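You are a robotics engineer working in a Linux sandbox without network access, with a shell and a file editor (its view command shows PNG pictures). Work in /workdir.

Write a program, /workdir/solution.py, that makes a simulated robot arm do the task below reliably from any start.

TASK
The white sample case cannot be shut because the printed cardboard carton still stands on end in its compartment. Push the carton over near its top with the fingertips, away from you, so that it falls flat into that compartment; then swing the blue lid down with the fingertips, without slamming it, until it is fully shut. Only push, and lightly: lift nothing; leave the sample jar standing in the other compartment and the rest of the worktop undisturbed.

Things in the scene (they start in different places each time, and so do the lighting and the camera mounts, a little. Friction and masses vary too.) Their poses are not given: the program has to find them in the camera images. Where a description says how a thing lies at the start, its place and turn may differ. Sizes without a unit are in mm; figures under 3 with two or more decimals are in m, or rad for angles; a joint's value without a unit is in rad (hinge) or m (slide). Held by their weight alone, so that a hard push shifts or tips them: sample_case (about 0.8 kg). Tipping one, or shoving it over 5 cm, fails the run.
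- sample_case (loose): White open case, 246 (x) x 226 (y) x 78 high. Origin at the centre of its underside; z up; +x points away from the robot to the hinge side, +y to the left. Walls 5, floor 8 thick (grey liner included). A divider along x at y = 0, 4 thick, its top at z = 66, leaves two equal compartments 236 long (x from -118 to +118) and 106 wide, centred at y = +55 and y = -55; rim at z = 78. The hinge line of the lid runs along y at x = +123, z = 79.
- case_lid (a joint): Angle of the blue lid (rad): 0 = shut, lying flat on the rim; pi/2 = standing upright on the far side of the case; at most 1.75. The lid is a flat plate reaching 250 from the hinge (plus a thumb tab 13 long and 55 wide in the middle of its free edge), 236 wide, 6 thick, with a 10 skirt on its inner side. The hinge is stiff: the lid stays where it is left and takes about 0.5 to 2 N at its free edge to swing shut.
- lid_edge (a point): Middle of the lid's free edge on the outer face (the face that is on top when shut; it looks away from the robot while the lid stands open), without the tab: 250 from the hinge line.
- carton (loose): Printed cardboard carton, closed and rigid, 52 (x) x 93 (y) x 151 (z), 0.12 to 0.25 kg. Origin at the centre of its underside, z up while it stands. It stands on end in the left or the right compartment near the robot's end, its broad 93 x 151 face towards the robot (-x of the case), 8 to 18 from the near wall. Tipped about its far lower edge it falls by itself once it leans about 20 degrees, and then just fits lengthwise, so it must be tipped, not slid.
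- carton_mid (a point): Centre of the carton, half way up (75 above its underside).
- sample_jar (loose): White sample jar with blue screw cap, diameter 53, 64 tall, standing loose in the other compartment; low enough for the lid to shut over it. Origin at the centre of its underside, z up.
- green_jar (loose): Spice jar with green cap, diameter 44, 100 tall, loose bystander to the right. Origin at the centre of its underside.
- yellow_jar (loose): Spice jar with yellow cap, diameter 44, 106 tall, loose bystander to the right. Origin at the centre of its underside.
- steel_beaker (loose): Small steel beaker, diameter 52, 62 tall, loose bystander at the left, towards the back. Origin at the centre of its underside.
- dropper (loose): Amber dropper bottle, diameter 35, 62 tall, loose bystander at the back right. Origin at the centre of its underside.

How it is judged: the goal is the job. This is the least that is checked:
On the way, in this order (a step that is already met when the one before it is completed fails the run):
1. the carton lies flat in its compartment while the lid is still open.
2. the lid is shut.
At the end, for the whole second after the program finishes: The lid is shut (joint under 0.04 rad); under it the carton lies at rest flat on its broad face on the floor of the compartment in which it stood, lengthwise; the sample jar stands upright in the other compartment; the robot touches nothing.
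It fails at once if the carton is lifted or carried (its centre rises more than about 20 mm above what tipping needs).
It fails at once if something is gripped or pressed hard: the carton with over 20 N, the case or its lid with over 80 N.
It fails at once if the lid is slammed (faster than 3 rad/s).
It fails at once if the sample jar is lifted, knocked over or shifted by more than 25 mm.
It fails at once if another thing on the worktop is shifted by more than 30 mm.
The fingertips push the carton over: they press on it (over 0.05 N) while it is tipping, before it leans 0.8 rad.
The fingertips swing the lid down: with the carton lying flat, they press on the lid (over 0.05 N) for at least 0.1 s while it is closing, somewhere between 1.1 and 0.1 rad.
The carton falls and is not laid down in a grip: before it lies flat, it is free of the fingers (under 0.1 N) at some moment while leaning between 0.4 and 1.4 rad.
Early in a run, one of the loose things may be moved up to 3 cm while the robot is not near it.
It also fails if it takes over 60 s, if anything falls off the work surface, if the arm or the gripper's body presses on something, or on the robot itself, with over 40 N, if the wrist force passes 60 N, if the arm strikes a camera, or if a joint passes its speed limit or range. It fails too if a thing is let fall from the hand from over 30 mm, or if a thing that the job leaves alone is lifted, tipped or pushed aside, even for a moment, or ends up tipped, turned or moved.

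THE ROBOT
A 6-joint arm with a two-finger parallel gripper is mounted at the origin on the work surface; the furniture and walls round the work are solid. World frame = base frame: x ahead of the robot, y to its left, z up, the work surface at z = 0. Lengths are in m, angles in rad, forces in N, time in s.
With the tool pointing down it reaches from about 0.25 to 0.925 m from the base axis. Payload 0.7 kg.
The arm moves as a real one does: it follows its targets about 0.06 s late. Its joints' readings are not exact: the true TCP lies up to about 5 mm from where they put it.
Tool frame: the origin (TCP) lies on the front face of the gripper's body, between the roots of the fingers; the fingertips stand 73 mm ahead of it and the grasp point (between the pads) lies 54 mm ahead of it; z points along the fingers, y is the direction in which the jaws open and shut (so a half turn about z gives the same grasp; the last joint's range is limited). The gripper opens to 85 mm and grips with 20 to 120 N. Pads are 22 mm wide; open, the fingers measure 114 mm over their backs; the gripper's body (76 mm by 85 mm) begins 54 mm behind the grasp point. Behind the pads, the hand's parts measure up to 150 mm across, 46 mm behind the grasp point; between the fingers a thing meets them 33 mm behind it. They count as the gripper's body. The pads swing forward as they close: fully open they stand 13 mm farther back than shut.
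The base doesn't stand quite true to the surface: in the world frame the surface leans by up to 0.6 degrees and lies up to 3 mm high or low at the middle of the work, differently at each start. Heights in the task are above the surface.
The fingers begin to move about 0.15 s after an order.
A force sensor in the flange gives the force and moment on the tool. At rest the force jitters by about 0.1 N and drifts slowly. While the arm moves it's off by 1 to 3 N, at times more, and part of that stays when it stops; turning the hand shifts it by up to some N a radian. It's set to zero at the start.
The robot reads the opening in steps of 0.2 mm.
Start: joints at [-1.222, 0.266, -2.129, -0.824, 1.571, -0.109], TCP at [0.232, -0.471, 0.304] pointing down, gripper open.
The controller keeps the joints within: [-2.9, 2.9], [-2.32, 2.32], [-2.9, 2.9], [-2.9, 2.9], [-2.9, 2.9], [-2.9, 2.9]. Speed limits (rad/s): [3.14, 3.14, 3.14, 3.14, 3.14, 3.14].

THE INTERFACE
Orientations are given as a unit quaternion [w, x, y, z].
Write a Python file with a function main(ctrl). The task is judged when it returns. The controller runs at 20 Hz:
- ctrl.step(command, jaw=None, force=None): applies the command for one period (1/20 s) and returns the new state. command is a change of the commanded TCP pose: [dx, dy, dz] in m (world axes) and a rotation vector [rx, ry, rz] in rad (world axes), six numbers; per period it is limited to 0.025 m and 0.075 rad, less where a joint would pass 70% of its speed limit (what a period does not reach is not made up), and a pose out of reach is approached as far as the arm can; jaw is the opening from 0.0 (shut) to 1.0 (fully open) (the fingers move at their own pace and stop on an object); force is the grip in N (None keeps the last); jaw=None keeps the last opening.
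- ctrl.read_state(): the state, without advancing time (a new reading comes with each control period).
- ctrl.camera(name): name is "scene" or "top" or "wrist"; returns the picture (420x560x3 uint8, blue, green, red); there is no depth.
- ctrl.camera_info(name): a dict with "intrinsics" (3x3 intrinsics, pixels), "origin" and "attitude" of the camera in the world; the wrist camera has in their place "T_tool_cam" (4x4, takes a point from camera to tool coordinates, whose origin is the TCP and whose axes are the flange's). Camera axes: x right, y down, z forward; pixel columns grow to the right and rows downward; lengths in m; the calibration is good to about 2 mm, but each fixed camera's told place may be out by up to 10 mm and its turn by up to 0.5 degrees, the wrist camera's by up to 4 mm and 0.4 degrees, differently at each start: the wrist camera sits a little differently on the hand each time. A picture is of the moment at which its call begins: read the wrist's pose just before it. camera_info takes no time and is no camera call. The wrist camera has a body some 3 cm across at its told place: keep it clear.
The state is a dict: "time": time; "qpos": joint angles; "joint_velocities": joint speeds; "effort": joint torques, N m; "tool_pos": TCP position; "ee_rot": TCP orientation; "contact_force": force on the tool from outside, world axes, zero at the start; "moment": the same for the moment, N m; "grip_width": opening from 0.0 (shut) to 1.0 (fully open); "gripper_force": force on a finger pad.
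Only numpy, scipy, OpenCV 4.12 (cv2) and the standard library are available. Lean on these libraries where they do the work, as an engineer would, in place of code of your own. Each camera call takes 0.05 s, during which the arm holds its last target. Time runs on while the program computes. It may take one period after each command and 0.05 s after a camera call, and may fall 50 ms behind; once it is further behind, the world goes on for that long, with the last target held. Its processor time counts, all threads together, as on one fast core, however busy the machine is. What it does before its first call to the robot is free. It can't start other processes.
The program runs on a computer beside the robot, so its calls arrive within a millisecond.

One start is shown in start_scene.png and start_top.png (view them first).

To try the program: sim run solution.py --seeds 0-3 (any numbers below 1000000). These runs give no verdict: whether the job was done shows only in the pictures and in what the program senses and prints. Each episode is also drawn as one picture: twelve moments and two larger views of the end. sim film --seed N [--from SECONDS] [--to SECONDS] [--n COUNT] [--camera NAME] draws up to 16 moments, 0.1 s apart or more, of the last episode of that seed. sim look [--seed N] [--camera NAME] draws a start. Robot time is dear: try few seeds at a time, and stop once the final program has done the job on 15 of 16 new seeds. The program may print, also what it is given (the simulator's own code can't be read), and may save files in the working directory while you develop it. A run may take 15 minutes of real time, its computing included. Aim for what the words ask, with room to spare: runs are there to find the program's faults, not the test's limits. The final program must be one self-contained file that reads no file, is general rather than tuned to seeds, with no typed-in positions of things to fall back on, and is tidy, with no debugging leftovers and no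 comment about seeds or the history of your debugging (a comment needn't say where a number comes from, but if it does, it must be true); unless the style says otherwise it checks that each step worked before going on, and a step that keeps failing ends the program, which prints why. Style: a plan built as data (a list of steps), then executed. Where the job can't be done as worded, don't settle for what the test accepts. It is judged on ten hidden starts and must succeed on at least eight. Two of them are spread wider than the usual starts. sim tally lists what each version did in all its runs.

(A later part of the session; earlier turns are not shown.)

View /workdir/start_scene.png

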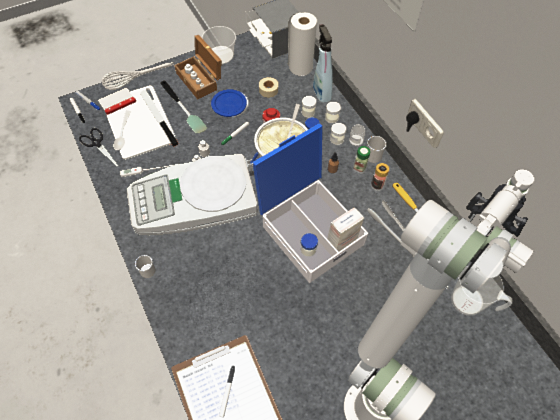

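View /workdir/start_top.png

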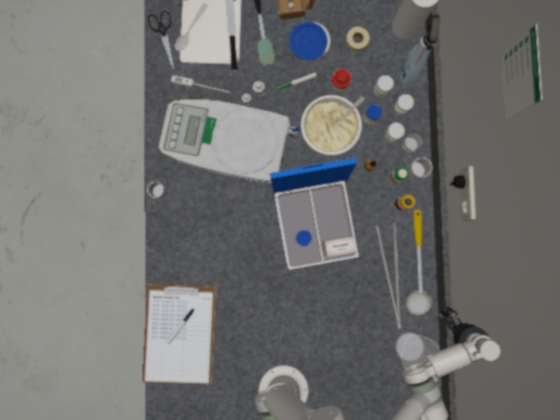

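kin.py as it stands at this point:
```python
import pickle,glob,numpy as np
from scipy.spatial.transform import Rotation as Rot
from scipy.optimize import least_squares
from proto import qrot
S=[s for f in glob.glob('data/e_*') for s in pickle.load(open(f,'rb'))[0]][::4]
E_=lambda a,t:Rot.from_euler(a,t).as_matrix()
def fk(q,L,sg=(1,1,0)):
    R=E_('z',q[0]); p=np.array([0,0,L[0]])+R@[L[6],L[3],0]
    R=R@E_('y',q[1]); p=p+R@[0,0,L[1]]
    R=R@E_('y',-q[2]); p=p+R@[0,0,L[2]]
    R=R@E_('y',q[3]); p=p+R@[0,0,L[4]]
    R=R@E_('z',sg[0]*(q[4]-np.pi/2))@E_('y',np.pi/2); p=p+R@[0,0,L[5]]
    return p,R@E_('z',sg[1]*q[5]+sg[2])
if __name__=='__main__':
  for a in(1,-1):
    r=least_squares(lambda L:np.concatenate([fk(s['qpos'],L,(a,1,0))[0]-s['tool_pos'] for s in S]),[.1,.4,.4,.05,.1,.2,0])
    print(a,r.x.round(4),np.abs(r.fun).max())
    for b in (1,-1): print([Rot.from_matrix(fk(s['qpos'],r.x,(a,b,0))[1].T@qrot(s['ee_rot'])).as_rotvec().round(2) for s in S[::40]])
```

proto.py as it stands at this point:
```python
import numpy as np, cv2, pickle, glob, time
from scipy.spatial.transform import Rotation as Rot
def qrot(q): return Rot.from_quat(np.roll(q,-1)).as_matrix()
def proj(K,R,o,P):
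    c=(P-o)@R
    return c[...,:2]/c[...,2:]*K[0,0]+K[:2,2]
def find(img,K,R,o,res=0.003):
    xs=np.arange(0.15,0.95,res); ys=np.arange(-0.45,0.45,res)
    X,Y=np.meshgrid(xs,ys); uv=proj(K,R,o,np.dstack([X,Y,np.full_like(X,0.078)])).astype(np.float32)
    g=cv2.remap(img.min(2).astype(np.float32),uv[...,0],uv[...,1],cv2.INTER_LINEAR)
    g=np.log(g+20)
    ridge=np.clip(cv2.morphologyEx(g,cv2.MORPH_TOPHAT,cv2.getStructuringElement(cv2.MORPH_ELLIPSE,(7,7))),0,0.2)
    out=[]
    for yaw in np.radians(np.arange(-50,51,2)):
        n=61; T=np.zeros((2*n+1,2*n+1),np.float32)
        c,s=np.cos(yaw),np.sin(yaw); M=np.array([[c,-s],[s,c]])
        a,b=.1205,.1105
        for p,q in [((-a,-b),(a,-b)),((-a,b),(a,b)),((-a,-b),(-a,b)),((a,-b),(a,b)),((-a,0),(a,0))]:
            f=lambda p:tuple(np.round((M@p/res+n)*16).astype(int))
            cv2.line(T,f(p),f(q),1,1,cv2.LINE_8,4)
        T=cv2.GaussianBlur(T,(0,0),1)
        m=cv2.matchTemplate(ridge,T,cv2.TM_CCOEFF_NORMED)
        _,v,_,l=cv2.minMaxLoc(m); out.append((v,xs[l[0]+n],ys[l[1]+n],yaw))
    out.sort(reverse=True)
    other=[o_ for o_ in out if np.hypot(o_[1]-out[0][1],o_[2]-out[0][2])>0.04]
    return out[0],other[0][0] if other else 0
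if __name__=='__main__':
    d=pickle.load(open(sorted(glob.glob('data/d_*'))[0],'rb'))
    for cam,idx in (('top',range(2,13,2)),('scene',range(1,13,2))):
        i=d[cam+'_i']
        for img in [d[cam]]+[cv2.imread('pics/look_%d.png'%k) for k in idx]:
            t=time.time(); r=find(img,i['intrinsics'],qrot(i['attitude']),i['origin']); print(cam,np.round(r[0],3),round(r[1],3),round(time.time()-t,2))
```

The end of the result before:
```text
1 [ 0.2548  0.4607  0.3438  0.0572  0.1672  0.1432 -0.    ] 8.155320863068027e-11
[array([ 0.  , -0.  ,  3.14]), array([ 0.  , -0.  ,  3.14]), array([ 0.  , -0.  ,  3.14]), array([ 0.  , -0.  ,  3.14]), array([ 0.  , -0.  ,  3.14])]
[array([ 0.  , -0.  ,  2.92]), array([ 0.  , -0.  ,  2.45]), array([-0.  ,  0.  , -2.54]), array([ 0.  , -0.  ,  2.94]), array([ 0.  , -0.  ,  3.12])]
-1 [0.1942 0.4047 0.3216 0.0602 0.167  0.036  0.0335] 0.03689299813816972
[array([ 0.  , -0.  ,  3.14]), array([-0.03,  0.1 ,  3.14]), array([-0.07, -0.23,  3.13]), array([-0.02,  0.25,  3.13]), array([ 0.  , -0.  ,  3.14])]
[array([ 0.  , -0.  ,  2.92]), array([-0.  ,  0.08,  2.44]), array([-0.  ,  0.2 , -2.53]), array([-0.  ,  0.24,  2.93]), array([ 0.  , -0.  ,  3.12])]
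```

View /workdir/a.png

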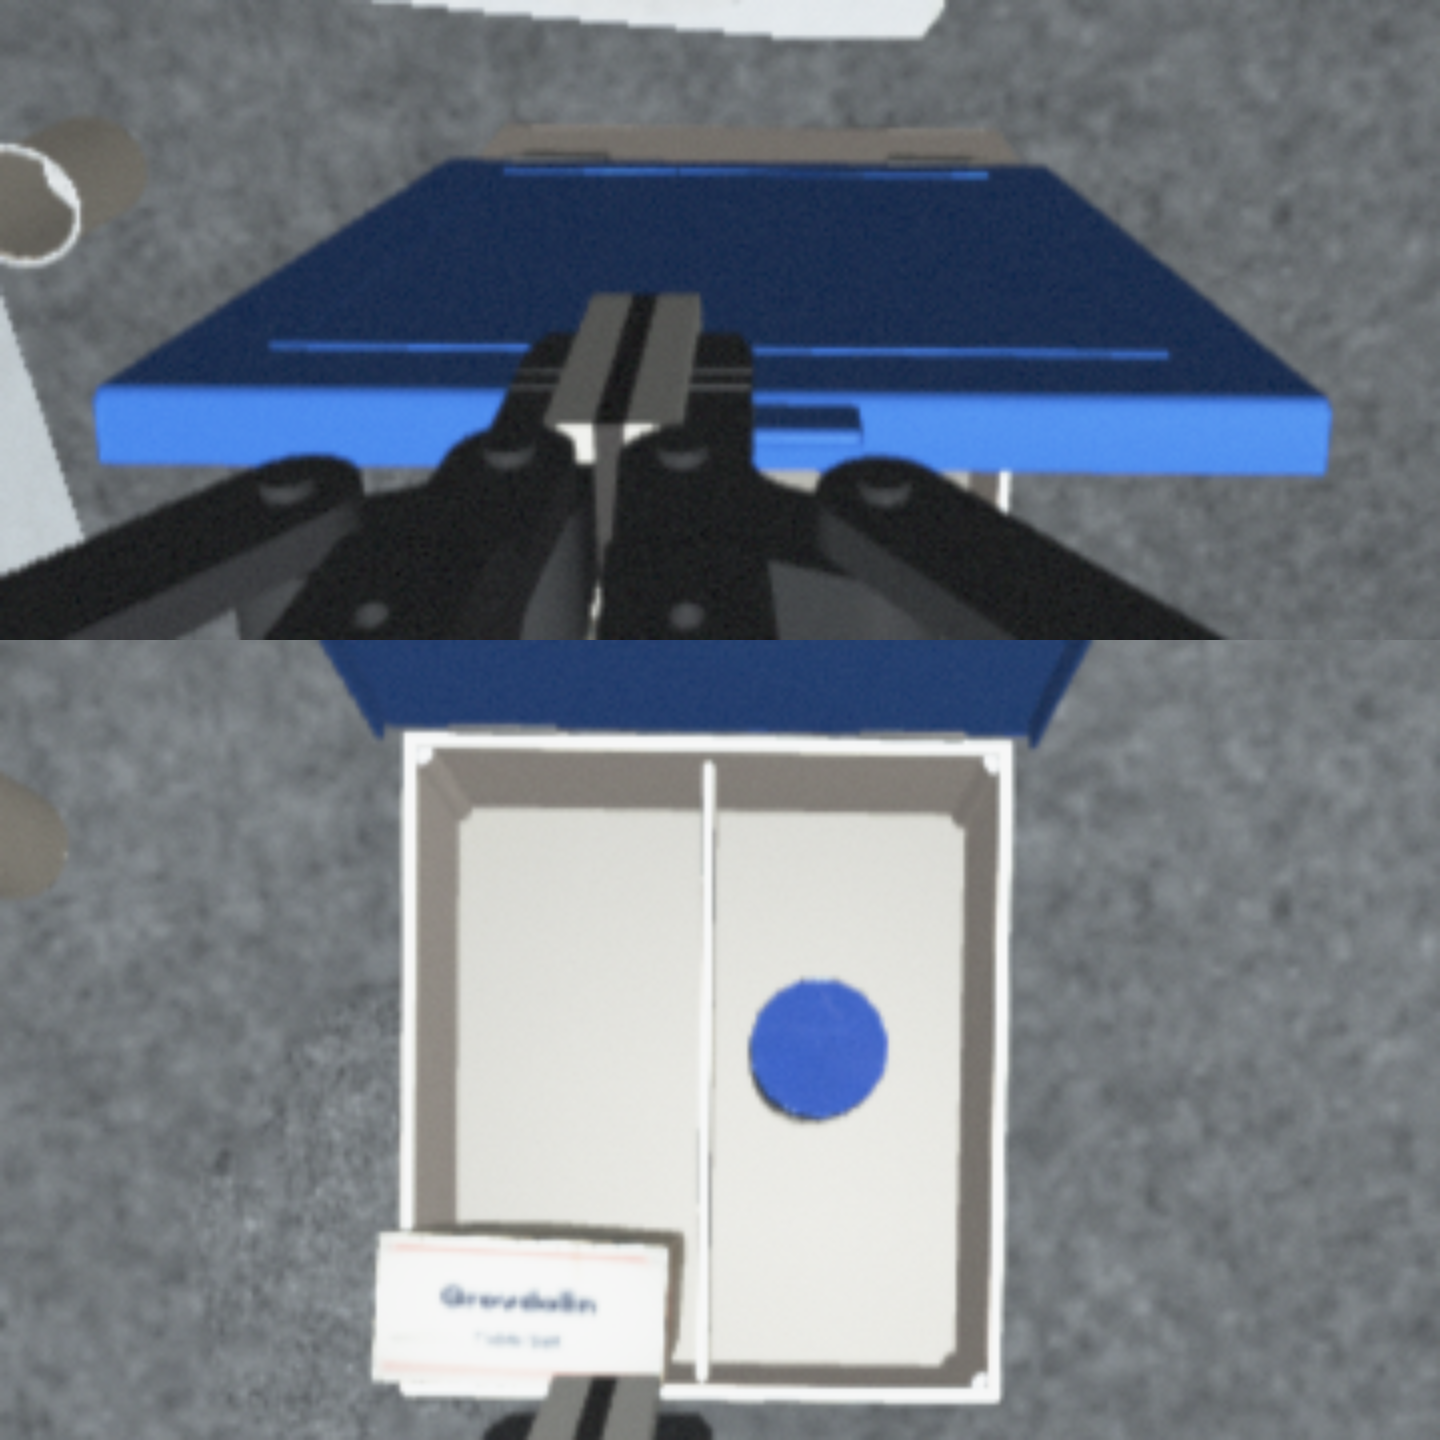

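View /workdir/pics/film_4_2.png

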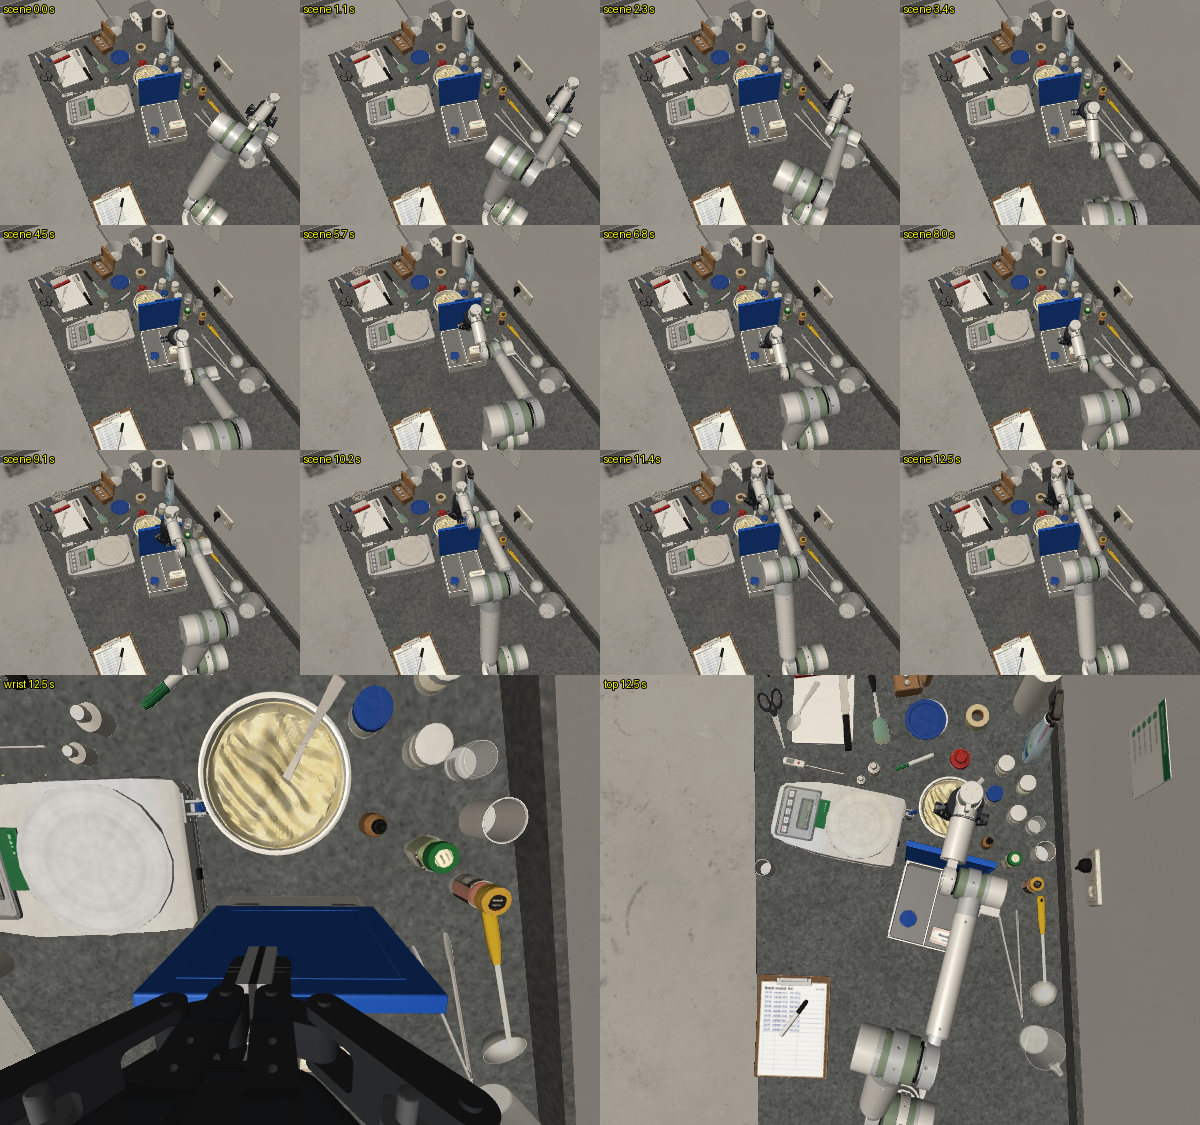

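```bash
cd /workdir; cat > ik.py <<'E'
from kin import *
L=[0.2548,0.4607,0.3438,0.0572,0.1672,0.1432,0]
def ik(p,R):
    def f(q):
        a,b=fk(q,L,(1,1,np.pi)); return np.r_[a-p,.3*Rot.from_matrix(b@R.T).as_rotvec()]
    r=least_squares(f,[0,.1,-1.9,-.5,1.57,0]); return r.x,np.abs(r.fun).max()
if __name__=='__main__':
  for name,tip,tilts in [('push',[-.135,0.055,.145],(0,.1,.2,.3)),('look',[-.12,0,.33],(0,.15,.25)),('lid',[.20,0,.37],(0,-.2,-.3,-.4)),('shut',[-.11,0,.085],(0,-.2,.2))]:
    for t in tilts:
        out=[]
        for x,y,yaw in [(.42,0,0),(.46,0,0),(.5,0,0),(.5,.15,-.4),(.56,-.13,-.3),(.6,-.18,-.3),(.64,.18,.3)]:
            Rc=E_('z',yaw); R=Rc@E_('y',-t)@np.diag([1,-1,-1.])
            q,e=ik(np.array([x,y,0])+Rc@tip-R@[0,0,.073],R); out.append('%.2f/%.2f%s'%(q[2],q[3],'!' if e>1e-4 else ''))
        print(name,t,out)
E
python3 ik.py
```

```text
push 0 ['-2.87/-1.52', '-2.76/-1.44', '-2.66/-1.36', '-2.38/-1.20', '-2.44/-1.23', '-2.31/-1.16', '-2.21/-1.10']
push 0.1 ['-3.29/-3.05', '-2.86/-1.74', '-2.74/-1.62', '-2.42/-1.33', '-2.51/-1.44', '-2.38/-1.36', '-2.28/-1.29']
push 0.2 ['-3.14/-2.59!', '-3.32/-3.45', '-2.82/-1.93', '-2.46/-1.46', '-2.58/-1.68', '-2.45/-1.57', '-2.35/-1.50']
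push 0.3 ['-3.14/-2.66!', '-3.14/-2.99!', '-3.37/-3.91', '-2.50/-1.59', '-2.65/-1.93', '-2.51/-1.80', '-2.41/-1.71']
look 0 ['-2.38/-0.38', '-2.33/-0.44', '-2.26/-0.48', '-2.16/-0.51', '-2.12/-0.51', '-2.00/-0.51', '-1.91/-0.50']
look 0.15 ['-2.49/-0.57', '-2.44/-0.65', '-2.38/-0.71', '-2.24/-0.68', '-2.24/-0.76', '-2.13/-0.76', '-2.04/-0.74']
look 0.25 ['-2.56/-0.71', '-2.52/-0.81', '-2.46/-0.87', '-2.29/-0.80', '-2.32/-0.93', '-2.21/-0.93', '-2.12/-0.92']
lid 0 ['-1.63/-0.33', '-1.51/-0.30', '-1.38/-0.25', '-1.42/-0.26', '-1.09/-0.13', '-0.84/-0.02', '-0.59/0.11']
lid -0.2 ['-1.43/-0.01', '-1.29/0.04', '-1.14/0.09', '-1.21/0.05', '-0.79/0.25', '-0.38/0.46', '-0.00/0.62!']
lid -0.3 ['-1.32/0.15', '-1.17/0.20', '-1.01/0.27', '-1.10/0.20', '-0.58/0.47', '-0.00/0.75!', '-0.00/0.67!']
lid -0.4 ['-1.20/0.30', '-1.04/0.37', '-0.86/0.45', '-0.98/0.36', '-0.25/0.75', '0.00/0.80!', '-0.00/0.72!']
shut 0 ['-3.36/-3.57', '-2.78/-1.81', '-2.66/-1.65', '-2.50/-1.50', '-2.44/-1.44', '-2.29/-1.32', '-2.18/-1.24']
shut -0.2 ['-2.73/-1.40', '-2.62/-1.29', '-2.50/-1.19', '-2.40/-1.18', '-2.29/-1.04', '-2.14/-0.94', '-2.02/-0.87']
shut 0.2 ['-3.14/-3.17!', '-3.33/-3.93', '-3.48/-4.33', '-2.59/-1.83', '-2.56/-1.90', '-2.41/-1.74', '-2.30/-1.64']
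```

```bash
cd /workdir; cat > solution.py <<'E'
"""Tip the carton into its compartment, then swing the lid of the sample case shut.

The fixed cameras give the rough place of the case; everything that is touched is
measured with the wrist camera just before. The job is the list PLAN at the end of
the file. The fingers stay shut and only push.

Units are m, rad, N and s. A pose of a thing is an array (x, y, z, yaw).
"""
from collections import namedtuple

import cv2
import numpy as np
from scipy.optimize import least_squares
from scipy.spatial.transform import Rotation, Slerp

# Sizes of the things.
CASE_LENGTH, CASE_WIDTH, RIM_Z, WALL, FLOOR_Z = 0.246, 0.226, 0.078, 0.005, 0.008
DIVIDER_WIDTH, DIVIDER_Z, COMPARTMENT_Y = 0.004, 0.066, 0.055
HINGE = np.array([0.123, 0.0, 0.079])
LID_LENGTH, LID_WIDTH, LID_THICKNESS, LID_SKIRT = 0.250, 0.236, 0.006, 0.010
CARTON_DEPTH, CARTON_WIDTH, CARTON_HEIGHT, CARTON_GAP = 0.052, 0.093, 0.151, 0.013
CAP_DIAMETER, CAP_Z = 0.053, 0.072

# The robot.
PERIOD = 0.05
FINGER_LENGTH, PAD_HALF_WIDTH = 0.073, 0.011
SHOULDER_Z, UPPER_ARM, FOREARM = 0.2548, 0.4607, 0.3438
SIDE_OFFSET, WRIST_LINK, HAND_LINK = 0.0572, 0.1672, 0.1432
ELBOW_RANGE = (0.55, 2.6)  # bend kept away from both the stretched and the folded arm
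FREE_ROWS = 236            # rows of the wrist picture that the shut fingers leave free

# The motions. Places are those of the fingertips; a positive tilt points them away from the robot.
CLEAR_Z = 0.385            # above the lid and its tab at any angle
SURVEY_X, SURVEY_TILT = -0.115, 0.15
STANDOFF = 0.022           # gap to a face before it is pushed
PUSH_HEIGHT, PUSH_TILT, PUSH_LEAN = CARTON_HEIGHT - 0.016, 0.15, 0.52
LID_RADIUS, LID_TILT = LID_LENGTH - 0.019, -0.25
LID_AJAR = 0.06            # from this angle on the lid is shut by touch
LID_SHUT = 0.025           # largest measured angle that counts as shut
TRAVEL_SPEED, NEAR_SPEED, PUSH_SPEED, SWING_SPEED, TOUCH_SPEED = 0.25, 0.07, 0.04, 0.08, 0.008
TURN_SPEED = 0.5
TRAVEL_FORCE, CARTON_FORCE, LID_FORCE, SEAT_FORCE = 15.0, 7.0, 10.0, 4.0


class StepFailed(Exception):
    """A step did not do what it should; the message says why."""


# ---------------------------------------------------------------- geometry

def from_quaternion(wxyz):
    return Rotation.from_quat(np.roll(wxyz, -1))


def to_world(pose, points):
    return Rotation.from_euler("z", pose[3]).apply(points) + pose[:3]


def to_local(pose, points):
    return Rotation.from_euler("z", -pose[3]).apply(points - pose[:3])


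def placed(pose, point):
    """The pose at a point of the frame `pose`, with the same yaw."""
    return np.append(to_world(pose, point), pose[3])


def lid_point(angle, along, across, out):
    """A point of the lid in the case frame: `along` from the hinge, `out` towards the outer face."""
    c, s = np.cos(angle), np.sin(angle)
    return HINGE + [out * s - along * c, across, along * s + out * c]


def loop_edges(corners):
    return np.stack([corners, np.roll(corners, -1, axis=0)], axis=1)


def rectangle(length, width, z):
    """Edges (n, 2, 3) of a level rectangle. Seen from above, an edge has its bright side on its left."""
    signs = np.array([[1, 1, 1], [-1, 1, 1], [-1, -1, 1], [1, -1, 1]])
    return loop_edges(signs * [length / 2, width / 2, z])


Shape = namedtuple("Shape", "edges z")
CASE_RIM = Shape(np.concatenate([
    rectangle(CASE_LENGTH, CASE_WIDTH, RIM_Z),
    rectangle(CASE_LENGTH - 2 * WALL, CASE_WIDTH - 2 * WALL, RIM_Z)[:, ::-1],
    rectangle(CASE_LENGTH - 2 * WALL, DIVIDER_WIDTH, DIVIDER_Z)[::2]]), RIM_Z)
CARTON_STANDING = Shape(rectangle(CARTON_DEPTH, CARTON_WIDTH, CARTON_HEIGHT), CARTON_HEIGHT)
CARTON_LYING = Shape(rectangle(CARTON_HEIGHT, CARTON_WIDTH, CARTON_DEPTH), CARTON_DEPTH)


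# ---------------------------------------------------------------- vision

class View:
    """One picture with the pose of its camera."""

    def __init__(self, ctrl, name):
        info, state = ctrl.camera_info(name), ctrl.read_state()
        picture = ctrl.camera(name).astype(np.float32)
        self.intrinsics = np.asarray(info["intrinsics"])
        self.rows, self.columns = picture.shape[:2]
        if name == "wrist":
            tool, mount = from_quaternion(state["ee_rot"]).as_matrix(), np.asarray(info["T_tool_cam"])
            self.axes, self.origin = tool @ mount[:3, :3], state["tool_pos"] + tool @ mount[:3, 3]
            self.rows = FREE_ROWS
        else:
            self.axes, self.origin = from_quaternion(info["attitude"]).as_matrix(), np.asarray(info["origin"])
        self.white = np.log(picture.min(axis=2) + 20)
        self.blue = (picture[..., 0] - picture[..., 2]) / (picture.sum(axis=2) + 30)

    def project(self, points):
        ray = (points - self.origin) @ self.axes @ self.intrinsics.T
        return ray[..., :2] / ray[..., 2:]

    def sees(self, pixels):
        return np.all((pixels > 2) & (pixels < [self.columns - 3, self.rows - 3]), axis=-1)

    def plan_view(self, channel, pose, xs, ys, z):
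        """The channel as it would look from straight above, on a level grid of the frame `pose`."""
        grid = np.stack(np.meshgrid(xs, ys, [z]), axis=-1).reshape(-1, 3)
        return sample(channel, self.project(to_world(pose, grid)).reshape(len(ys), len(xs), 2))


def sample(channel, pixels):
    return cv2.remap(channel, pixels.astype(np.float32), None, cv2.INTER_LINEAR, borderMode=cv2.BORDER_REPLICATE)


def search_shape(view, shape, guess, reach, turn, cell):
    """Template search for a bright shape within `reach` and `turn` of a guess: (pose, correlation)."""
    half = int(np.linalg.norm(shape.edges[..., :2], axis=-1).max() / cell) + 6
    span = half + int(reach / cell)
    ticks = np.arange(-span, span + 1) * cell
    plan = view.plan_view(view.white, guess, ticks, ticks, shape.z)
    detail = np.clip(plan - cv2.GaussianBlur(plan, (0, 0), 2.5), -0.08, 0.08)

    def pixels(points, yaw):
        turned = Rotation.from_euler("z", yaw).apply(points)[:, :2]
        return np.round((turned / cell + half) * 16).astype(np.int32)

    along = shape.edges[:, 1] - shape.edges[:, 0]
    inward = np.cross([0, 0, 1], along / np.linalg.norm(along, axis=1, keepdims=True)) * cell
    best = (guess, -1.0)
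    for yaw in np.linspace(-turn, turn, 2 * int(turn / 0.03) + 1):
        template = np.zeros((2 * half + 1, 2 * half + 1), np.float32)
        for sign in (-1, 1):
            for edge, shift in zip(shape.edges, inward):
                cv2.polylines(template, [pixels(edge + sign * shift, yaw)], False, sign, shift=4)
        scores = cv2.matchTemplate(detail, cv2.GaussianBlur(template, (0, 0), 0.8), cv2.TM_CCOEFF_NORMED)
        _, score, _, (column, row) = cv2.minMaxLoc(scores)
        if score > best[1]:
            best = (placed(guess, [ticks[column + half], ticks[row + half], 0]) + [0, 0, 0, yaw], score)
    return best


def fit_edges(view, channel, edges_at, guess, spread, contrast):
    """Fit the world edges `edges_at(parameters)` to the steps in a channel.

    `spread` is the expected error of each guessed parameter. Returns the parameters and
    the share of the visible outline that lies on a step of at least `contrast` per pixel.
    """
    ends = view.project(edges_at(guess))
    counts = np.clip(np.linalg.norm(ends[:, 1] - ends[:, 0], axis=1) / 4, 2, 60).astype(int)
    which = np.repeat(np.arange(len(counts)), counts)
    share = np.concatenate([np.linspace(0.05, 0.95, n) for n in counts])[:, None]

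    def outline(parameters):
        edges = edges_at(parameters)[which]
        return view.project(edges[:, 0] * (1 - share) + edges[:, 1] * share)

    along = (ends[:, 1] - ends[:, 0])[which]
    normals = along[:, ::-1] * [1, -1] / np.linalg.norm(along, axis=1, keepdims=True)
    parameters = guess
    for window in (9, 5, 3, 2):
        pixels = outline(parameters)
        offsets = np.arange(-window, window + 0.1, 0.25)
        line = pixels[:, None] + offsets[:, None] * normals[:, None]
        slope = (sample(channel, line + 0.75 * normals[:, None]) - sample(channel, line - 0.75 * normals[:, None])) / 1.5
        peak = np.argmax(slope * np.exp(-0.5 * (offsets / window) ** 2), axis=1)
        rows = np.arange(len(peak))
        visible = view.sees(pixels)
        found = visible & (slope[rows, peak] > contrast)
        if found.sum() < 12:
            return guess, 0.0
        steps = line[rows, peak]

        def misses(trial):
            return np.sum((outline(trial) - steps) * normals, axis=1)[found]

        parameters = least_squares(lambda trial: np.append(misses(trial), (trial - guess) / spread), parameters,
                                   x_scale=spread, loss="cauchy", f_scale=window / 4, max_nfev=12).x
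    return parameters, np.sum(np.abs(misses(parameters)) < 1.5) / visible.sum()


def measure_shape(view, shape, guess, reach, turn=0.12):
    """The pose of a bright shape near a guess, and the share of its outline that was seen there."""
    pose, _ = search_shape(view, shape, guess, reach, turn, cell=0.002)
    return fit_edges(view, view.white, lambda p: to_world(p, shape.edges.reshape(-1, 3)).reshape(-1, 2, 3),
                     pose, np.array([0.01, 0.01, 0.004, 0.05]), contrast=0.025)


def measure_lid(view, case):
    """The pose of the case, the angle of its lid, and the share of the lid's outline that was seen."""
    def corners(parameters):
        return to_world(parameters[:4], [lid_point(parameters[4], along, across, out)
                                         for along in (0, LID_LENGTH)
                                         for across in (-LID_WIDTH / 2, LID_WIDTH / 2)
                                         for out in (-LID_SKIRT, LID_THICKNESS)])

    votes = np.where(view.blue[:view.rows] > 0.17, 1, -1).astype(np.int8)

    def overlap(angle):
        mask = np.zeros(votes.shape, np.uint8)
        cv2.fillConvexPoly(mask, cv2.convexHull(view.project(corners(np.append(case, angle))).astype(np.int32)), 1)
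        return votes[mask > 0].sum()

    guess = np.append(case, max(np.arange(0, 1.82, 0.02), key=overlap))
    hull = cv2.convexHull(view.project(corners(guess)).astype(np.float32), clockwise=True, returnPoints=False).ravel()
    fitted, support = fit_edges(view, view.blue, lambda p: loop_edges(corners(p)[hull]),
                                guess, np.array([0.002, 0.002, 0.001, 0.01, 0.1]), contrast=0.03)
    return fitted[:4], fitted[4], support


def find_jar(view, case):
    """The centre (x, y) of the jar's blue cap in the case frame."""
    cell = 0.002
    xs, ys = np.arange(-0.116, 0.117, cell), np.arange(-0.108, 0.109, cell)
    blue = (view.plan_view(view.blue, case, xs, ys, CAP_Z) > 0.17).astype(np.uint8)
    depth = cv2.distanceTransform(np.pad(blue, 1), cv2.DIST_L2, 5)[1:-1, 1:-1]
    _, radius, _, (column, row) = cv2.minMaxLoc(depth)
    if not 0.7 < 2 * radius * cell / CAP_DIAMETER < 1.3:
        raise StepFailed("the sample jar is not seen standing in the case")
    return np.array([xs[column], ys[row]])


# ---------------------------------------------------------------- motion

Waypoint = namedtuple("Waypoint", "tip rotation")
Move = namedtuple("Move", "path speed force")  # stops if the force changes by more than `force`


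def waypoint(frame, tip, tilt):
    """Fingertips at a point of `frame`, the jaws along its y axis."""
    return Waypoint(to_world(frame, tip), Rotation.from_euler("ZYX", [frame[3], -tilt, np.pi]))


def elbow_bend(point):
    """The bend of the elbow at a waypoint: 0 if stretched or out of reach, pi if folded or too near."""
    fingers = point.rotation.apply([0, 0, 1])
    hand = point.tip - (FINGER_LENGTH + HAND_LINK) * fingers
    radius = np.sqrt(max(hand[0] ** 2 + hand[1] ** 2 - SIDE_OFFSET ** 2, 0))
    heading = np.arctan2(hand[1], hand[0]) - np.arctan2(SIDE_OFFSET, radius)
    pitch = np.arctan2(fingers[:2] @ [np.cos(heading), np.sin(heading)], -fingers[2])
    distance = np.hypot(radius - WRIST_LINK * np.cos(pitch), hand[2] - WRIST_LINK * np.sin(pitch) - SHOULDER_Z)
    return np.arccos(np.clip((distance ** 2 - UPPER_ARM ** 2 - FOREARM ** 2) / (2 * UPPER_ARM * FOREARM), -1, 1))


def easy_tilt(frame, tip, wanted):
    """The tilt nearest to the wanted one that keeps the elbow in its easy range."""
    for tilt in sorted(np.arange(-0.4, 0.41, 0.025), key=lambda t: abs(t - wanted)):
        if ELBOW_RANGE[0] < elbow_bend(waypoint(frame, tip, tilt)) < ELBOW_RANGE[1]:
            return tilt
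    raise StepFailed("the case stands out of the arm's easy reach")


class Arm:
    def __init__(self, ctrl):
        self.ctrl = ctrl

    def here(self):
        state = self.ctrl.read_state()
        rotation = from_quaternion(state["ee_rot"])
        return Waypoint(state["tool_pos"] + rotation.apply([0, 0, FINGER_LENGTH]), rotation)

    def step(self, shift=(0, 0, 0), turn=(0, 0, 0)):
        """Command one period, with the fingers shut, and return the force on the tool."""
        return np.asarray(self.ctrl.step(np.append(shift, turn), jaw=0.0, force=20)["contact_force"])

    def rest(self, periods=4):
        for _ in range(periods):
            force = self.step()
        return force

    def run(self, moves):
        for move in moves:
            self.follow(move)

    def follow(self, move):
        """Go smoothly through the move's waypoints and stop at the last."""
        path = [self.here()] + list(move.path)
        tips = np.array([point.tip for point in path])
        rotations = Rotation.concatenate([point.rotation for point in path])
        spans = np.maximum(np.linalg.norm(np.diff(tips, axis=0), axis=1) / move.speed,
                           (rotations[1:] * rotations[:-1].inv()).magnitude() / TURN_SPEED)
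        knots = np.append(0, np.cumsum(spans + 1e-6))
        phase = np.linspace(0, 1, int(knots[-1] / PERIOD) + 7)
        times = np.minimum(knots[-1] * phase ** 2 * (3 - 2 * phase), knots[-1])
        turns = Slerp(knots, rotations)(times)
        places = np.column_stack([np.interp(times, knots, axis) for axis in tips.T]) - turns.apply([0, 0, FINGER_LENGTH])
        shifts, twists = np.diff(places, axis=0), (turns[1:] * turns[:-1].inv()).as_rotvec()
        idle = np.array(self.ctrl.read_state()["contact_force"])
        for n, (shift, twist) in enumerate(zip(shifts, twists)):
            load = np.linalg.norm(self.step(shift, twist) - idle)
            if load > move.force:
                for back in range(n, max(n - 8, -1), -1):
                    self.step(-shifts[back], -twists[back])
                self.rest()
                raise StepFailed(f"the hand met {load:.0f} N on its way")
        self.rest()
        miss = np.linalg.norm(self.here().tip - tips[-1])
        if miss > 0.008:
            raise StepFailed(f"the hand stopped {miss * 1000:.0f} mm short of its goal")

    def touch_down(self, travel):
        """Sink slowly until something holds the fingertips up; False if nothing does within `travel`."""
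        idle = self.rest(2)
        for _ in range(int(travel / (TOUCH_SPEED * PERIOD))):
            if self.step((0, 0, -TOUCH_SPEED * PERIOD))[2] - idle[2] > SEAT_FORCE:
                return True
        return False

    def travel(self, goal):
        """Rise above everything that stands in the case, then go to a goal at that height."""
        here = self.here()
        path = [goal]
        if here.tip[2] < goal.tip[2] - 0.02:
            path.insert(0, Waypoint(np.append(here.tip[:2], goal.tip[2] - 0.01), here.rotation))
        self.run([Move([point], TRAVEL_SPEED, TRAVEL_FORCE) for point in path])


# ---------------------------------------------------------------- the job

class Job:
    """The steps of the job and what they have measured."""

    def __init__(self, ctrl):
        self.ctrl, self.arm = ctrl, Arm(ctrl)
        self.case = self.carton = self.jar = self.lid_angle = None

    def spot_case(self):
        """Rough pose of the case from a fixed camera, searched over the arm's front."""
        front = np.array([0.55, 0.0, 0.0, 0.0])
        for camera in ("top", "scene"):
            self.case, score = search_shape(View(self.ctrl, camera), CASE_RIM, front, reach=0.3, turn=0.8, cell=0.003)
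            if score > 0.3:
                return
        raise StepFailed("neither fixed camera shows the rim of the case")

    def hover(self):
        self.arm.travel(waypoint(self.case, [SURVEY_X, 0, CLEAR_Z], SURVEY_TILT))
        return View(self.ctrl, "wrist")

    def survey(self):
        """Measure the open case and its lid from above; returns the view."""
        for _ in range(3):
            view = self.hover()
            case, support = measure_shape(view, CASE_RIM, self.case, reach=0.06)
            if support < 0.5:
                raise StepFailed("the wrist camera does not show the rim of the case")
            shift, self.case = np.linalg.norm((case - self.case)[:2]), case
            if shift < 0.025:
                break
        self.read_lid(view)
        return view

    def read_lid(self, view):
        case, angle, support = measure_lid(view, self.case)
        if support < 0.5:
            raise StepFailed("the wrist camera does not show the lid")
        self.lid_angle = angle
        return case

    def compartment_y(self):
        """The carton's compartment is the one without the jar."""
        return -np.sign(self.jar[1]) * COMPARTMENT_Y

    def find_standing_carton(self, view):
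        start_x = -CASE_LENGTH / 2 + WALL + CARTON_GAP + CARTON_DEPTH / 2
        guess = placed(self.case, [start_x, self.compartment_y(), FLOOR_Z])
        carton, support = measure_shape(view, CARTON_STANDING, guess, reach=0.04)
        if support < 0.6 or abs(carton[2] - guess[2]) > 0.012:
            raise StepFailed("the carton is not seen standing in its compartment")
        self.carton = carton

    def inspect_case(self):
        view = self.survey()
        self.jar = find_jar(view, self.case)
        self.find_standing_carton(view)
        if self.lid_angle < 1.25:
            raise StepFailed(f"the lid is open only {self.lid_angle:.2f} rad: no room to tip the carton")

    def tip_carton(self):
        """Push the top of the near face along its arc about the far lower edge, past the balance point."""
        if self.carton is None:
            self.find_standing_carton(self.survey())
        before = np.array([-CARTON_DEPTH / 2 - PAD_HALF_WIDTH - STANDOFF, 0, PUSH_HEIGHT])
        above = before + [0, 0, 0.05]
        first_tilt = easy_tilt(self.carton, before, PUSH_TILT)
        self.arm.follow(Move([waypoint(self.carton, above, first_tilt)], TRAVEL_SPEED, TRAVEL_FORCE))
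        carton, self.carton = self.carton, None
        carton, support = measure_shape(View(self.ctrl, "wrist"), CARTON_STANDING, carton, reach=0.04)
        if support < 0.6:
            raise StepFailed("the carton's top is not seen from close by")

        leans = np.linspace(0, PUSH_LEAN, 14)
        contacts = Rotation.from_euler("y", leans).apply([-CARTON_DEPTH, 0, PUSH_HEIGHT]) + [CARTON_DEPTH / 2, 0, 0]
        tilts = np.linspace(first_tilt, easy_tilt(carton, contacts[-1], PUSH_TILT), len(leans))
        arc = [waypoint(carton, contact - PAD_HALF_WIDTH * np.array([np.cos(tilt), 0, np.sin(tilt)]), tilt)
               for contact, tilt in zip(contacts, tilts)]
        self.arm.run([
            Move([waypoint(carton, above, first_tilt), waypoint(carton, before, first_tilt)], NEAR_SPEED, CARTON_FORCE),
            Move(arc, PUSH_SPEED, CARTON_FORCE),
            Move([waypoint(carton, above, first_tilt)], 2 * NEAR_SPEED, CARTON_FORCE)])

    def check_carton_flat(self):
        view = self.survey()
        guess = placed(self.case, [0, self.compartment_y(), FLOOR_Z])
        carton, support = measure_shape(view, CARTON_LYING, guess, reach=0.045)
        x, y, z = to_local(guess, carton[:3])
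        if support < 0.6 or abs(x) > 0.048 or abs(y) > 0.012 or abs(z) > 0.012:
            raise StepFailed("the carton does not lie flat in its compartment")
        if np.linalg.norm(find_jar(view, self.case) - self.jar) > 0.025:
            print("warning: the sample jar is not where it was first seen")

    def shut_lid(self):
        """Set the fingertips behind the lid's free edge, follow its arc down, and seat it by touch."""
        edge_x = lid_point(self.lid_angle, LID_LENGTH, 0, 0)[0]
        self.arm.travel(waypoint(self.case, [max(edge_x - 0.06, SURVEY_X), 0, CLEAR_Z], 0))
        case = self.read_lid(View(self.ctrl, "wrist"))

        def on_lid(angle, tilt):
            """The fingertips' centre when their leading edge lies on the outer face."""
            return lid_point(angle, LID_RADIUS - PAD_HALF_WIDTH * np.cos(angle + tilt), 0,
                             LID_THICKNESS + PAD_HALF_WIDTH * abs(np.sin(angle + tilt)))

        angles = np.linspace(self.lid_angle + STANDOFF / LID_RADIUS, LID_AJAR, 40)
        over = np.append(on_lid(angles[0], LID_TILT)[:2], CLEAR_Z)
        tilts = np.linspace(easy_tilt(case, over, LID_TILT), easy_tilt(case, on_lid(0, LID_TILT), LID_TILT), len(angles))
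        arc = [waypoint(case, on_lid(angle, tilt), tilt) for angle, tilt in zip(angles, tilts)]
        self.arm.run([
            Move([waypoint(case, over, tilts[0])], TRAVEL_SPEED, TRAVEL_FORCE),
            Move(arc[:1], NEAR_SPEED, LID_FORCE),
            Move(arc[1:], SWING_SPEED, LID_FORCE)])
        if not self.arm.touch_down(LID_AJAR * LID_RADIUS + 0.012):
            raise StepFailed("the fingertips did not feel the lid meet the rim")

    def check_lid_shut(self):
        self.read_lid(self.hover())
        if self.lid_angle > LID_SHUT:
            raise StepFailed(f"the lid is still {self.lid_angle:.2f} rad open")


Step = namedtuple("Step", "name action check tries")
PLAN = [
    Step("spot the case", Job.spot_case, None, 3),
    Step("inspect the case", Job.inspect_case, None, 3),
    Step("tip the carton", Job.tip_carton, Job.check_carton_flat, 3),
    Step("shut the lid", Job.shut_lid, Job.check_lid_shut, 2),
]


def attempt(job, step):
    """Try a step once; returns what went wrong. Where there is a check, it has the last word."""
    faults = []
    for part in filter(None, (step.action, step.check)):
        try:
            part(job)
        except StepFailed as fault:
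            faults.append(str(fault))
        else:
            if part is step.check:
                return []
    return faults


def main(ctrl):
    job = Job(ctrl)
    for step in PLAN:
        for _ in range(step.tries):
            faults = attempt(job, step)
            if not faults:
                break
            print(f"{step.name}: {'; '.join(faults)}")
        else:
            print(f"stopped: could not {step.name} in {step.tries} tries")
            return
    print("done: the carton lies flat and the lid is shut")
E
cat > off.py <<'E'
import pickle,glob,time,numpy as np,cv2
from solution import *
class Fake:
    def __init__(s,sh): s.sh=sh
    def camera_info(s,n): return s.sh[2]
    def read_state(s): return s.sh[1]
    def camera(s,n): return s.sh[3]
V=lambda sh:View(Fake(sh),sh[0])
np.set_printoptions(precision=4,suppress=True)
if __name__=='__main__':
  front=np.array([.55,0,0,0])
  for f in sorted(glob.glob('data/e_*')):
    sh=pickle.load(open(f,'rb'))[1]
    t=time.process_time();c,sc=search_shape(V(sh[0]),CASE_RIM,front,.3,.8,.003);print('top',c,sc,time.process_time()-t)
    print('scene',*search_shape(V(sh[1]),CASE_RIM,front,.3,.8,.003))
    w=[V(s) for s in sh if s[0]=='wrist']
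    for v in w[:3]:
        t=time.process_time()
        case,s=measure_shape(v,CASE_RIM,c,.06); jar=find_jar(v,case)
        k,s2=measure_shape(v,CARTON_STANDING,placed(case,[-.079,-np.sign(jar[1])*.055,.008]),.04)
        print(' case',case,round(s,2),jar,'carton',to_local(case,k[:3]),round(k[3]-case[3],3),round(s2,2),'lid',*measure_lid(v,case)[1:],time.process_time()-t)
    for v in w[3:]: print('  lid',*measure_lid(v,case))
  d=pickle.load(open(sorted(glob.glob('data/d_*'))[0],'rb'))
  for cam,idx in (('top',range(2,13,2)),('scene',range(1,13,2))):
     for k in idx: print(cam,*search_shape(V((cam,None,d[cam+'_i'],cv2.imread('pics/look_%d.png'%k))),CASE_RIM,front,.3,.8,.003))
E
python3 off.py
```

```text
top [ 0.517   0.105   0.     -0.1538] 0.26962706446647644 0.30439852700000003
scene [ 0.517   0.105   0.     -0.1538] 0.320061057806015
 case [ 0.5166  0.1004 -0.0035 -0.1566] 0.95 [ 0.01  -0.044] carton [-0.0839  0.0553 -0.0053] -0.039 0.96 lid 1.685183121397157 1.0 0.0854899039999999
 case [ 0.5167  0.1003 -0.0049 -0.1561] 0.94 [ 0.01  -0.042] carton [-0.0869  0.0555 -0.0052] -0.035 1.0 lid 1.6795169998483699 1.0 0.07670181099999995
 case [ 0.5164  0.0999 -0.0045 -0.1547] 0.94 [ 0.008 -0.042] carton [-0.0902  0.0559 -0.0011] -0.04 0.66 lid 1.0 0.0 0.06677130800000008
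  lid [ 0.5211  0.0993  0.0244 -0.156 ] 1.677529805040138 1.0
  lid [ 0.5152  0.1017 -0.0046 -0.1531] 1.6772473740123548 1.0
top [ 0.559  -0.108   0.     -0.3077] 0.2662886083126068 0.29884496100000013
scene [ 0.544  -0.093   0.     -0.2769] 0.29718372225761414
 case [ 0.5452 -0.1154 -0.0073 -0.2897] 0.97 [-0.052  0.064] carton [-0.0807 -0.0573 -0.008 ] -0.033 1.0 lid 1.6075553172227819 1.0 0.08081737700000025
 case [ 0.5451 -0.1155 -0.0068 -0.2895] 0.97 [-0.05   0.064] carton [-0.084  -0.0569 -0.0072] -0.037 1.0 lid 1.6091891903822941 1.0 0.08511730500000025
 case [ 0.5449 -0.1155 -0.0069 -0.2884] 0.94 [-0.052  0.064] carton [-0.0895 -0.0478  0.0219] 0.001 0.8 lid 1.74 0.0 0.07130129500000004
  lid [ 0.5478 -0.1174  0.0359 -0.2866] 1.6090271656117467 1.0
  lid [ 0.545  -0.1214 -0.0068 -0.2865] 0.7149038613148276 0.9302325581395349
top [0.505  0.075  0.     0.3077] 0.37945663928985596 0.3011211199999999
scene [0.517  0.069  0.     0.3077] 0.27943265438079834
 case [ 0.507   0.061  -0.0046  0.2993] 0.96 [-0.052  0.068] carton [-0.0995 -0.0599  0.0076] -0.015 0.57 lid 1.6489072384088883 1.0 0.08085103699999996
 case [ 0.5072  0.0607 -0.0037  0.2998] 0.96 [-0.052  0.068] carton [-0.0789 -0.0606 -0.0068] -0.007 1.0 lid 1.646153098104362 1.0 0.08189177700000005
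 case [ 0.5074  0.061  -0.0039  0.3009] 0.94 [-0.052  0.068] carton [-0.0726 -0.0695 -0.0258] -0.006 0.81 lid 1.68 0.0 0.07273689300000008
  lid [0.5116 0.0616 0.0296 0.3011] 1.6452601623770007 1.0
  lid [ 0.5066  0.0604 -0.0038  0.3031] 1.6438949717422426 1.0
top [0.544  0.087  0.     0.3077] 0.3172864019870758
top [ 0.577  -0.096   0.     -0.2462] 0.33234119415283203
top [ 0.553  -0.132   0.      0.0615] 0.29996955394744873
top [0.502  0.123  0.     0.3077] 0.32374441623687744
top [ 0.526   0.117   0.     -0.1231] 0.28179478645324707
top [ 0.526   0.054   0.     -0.1231] 0.34560319781303406
scene [0.472  0.042  0.     0.2462] 0.28332871198654175
scene [ 0.529  -0.102   0.     -0.3077] 0.2749381959438324
scene [ 0.493  -0.147   0.     -0.0308] 0.23980174958705902
scene [0.49   0.09   0.     0.2462] 0.3000103831291199
scene [ 0.466   0.09    0.     -0.1846] 0.31909462809562683
scene [ 0.463   0.018   0.     -0.0923] 0.2884194552898407
```

```bash
cd /workdir; cat > ov.py <<'E'
from off import *
def draw(img,v,edges,k,col):
    for e in edges: cv2.polylines(img,[np.round(((v.project(e)+.5)*k-.5)*16).astype(np.int32)],False,col,1,cv2.LINE_AA,4)
def W(p,sh): return to_world(p,sh.edges.reshape(-1,3)).reshape(-1,2,3)
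if __name__=='__main__':
  out=[]
  for f in sorted(glob.glob('data/e_*')):
    sh=pickle.load(open(f,'rb'))[1]
    c,sc=search_shape(V(sh[0]),CASE_RIM,np.array([.55,0,0,0]),.3,.8,.003)
    w=[s for s in sh if s[0]=='wrist']
    v=V(w[1]);case,s=measure_shape(v,CASE_RIM,c,.06); jar=find_jar(v,case)
    k,s2=measure_shape(v,CARTON_STANDING,placed(case,[-.079,-np.sign(jar[1])*.055,.008]),.04)
    v=V(w[2]); im=cv2.resize(w[2][3],None,fx=5,fy=5,interpolation=cv2.INTER_CUBIC)
    draw(im,v,W(case,CASE_RIM),5,(0,200,0));draw(im,v,W(k,CARTON_STANDING),5,(0,0,255))
    out.append(im[600:1200,600:2100])
  cv2.imwrite('a.png',np.vstack(out))
E
python3 ov.py
```

View /workdir/a.png

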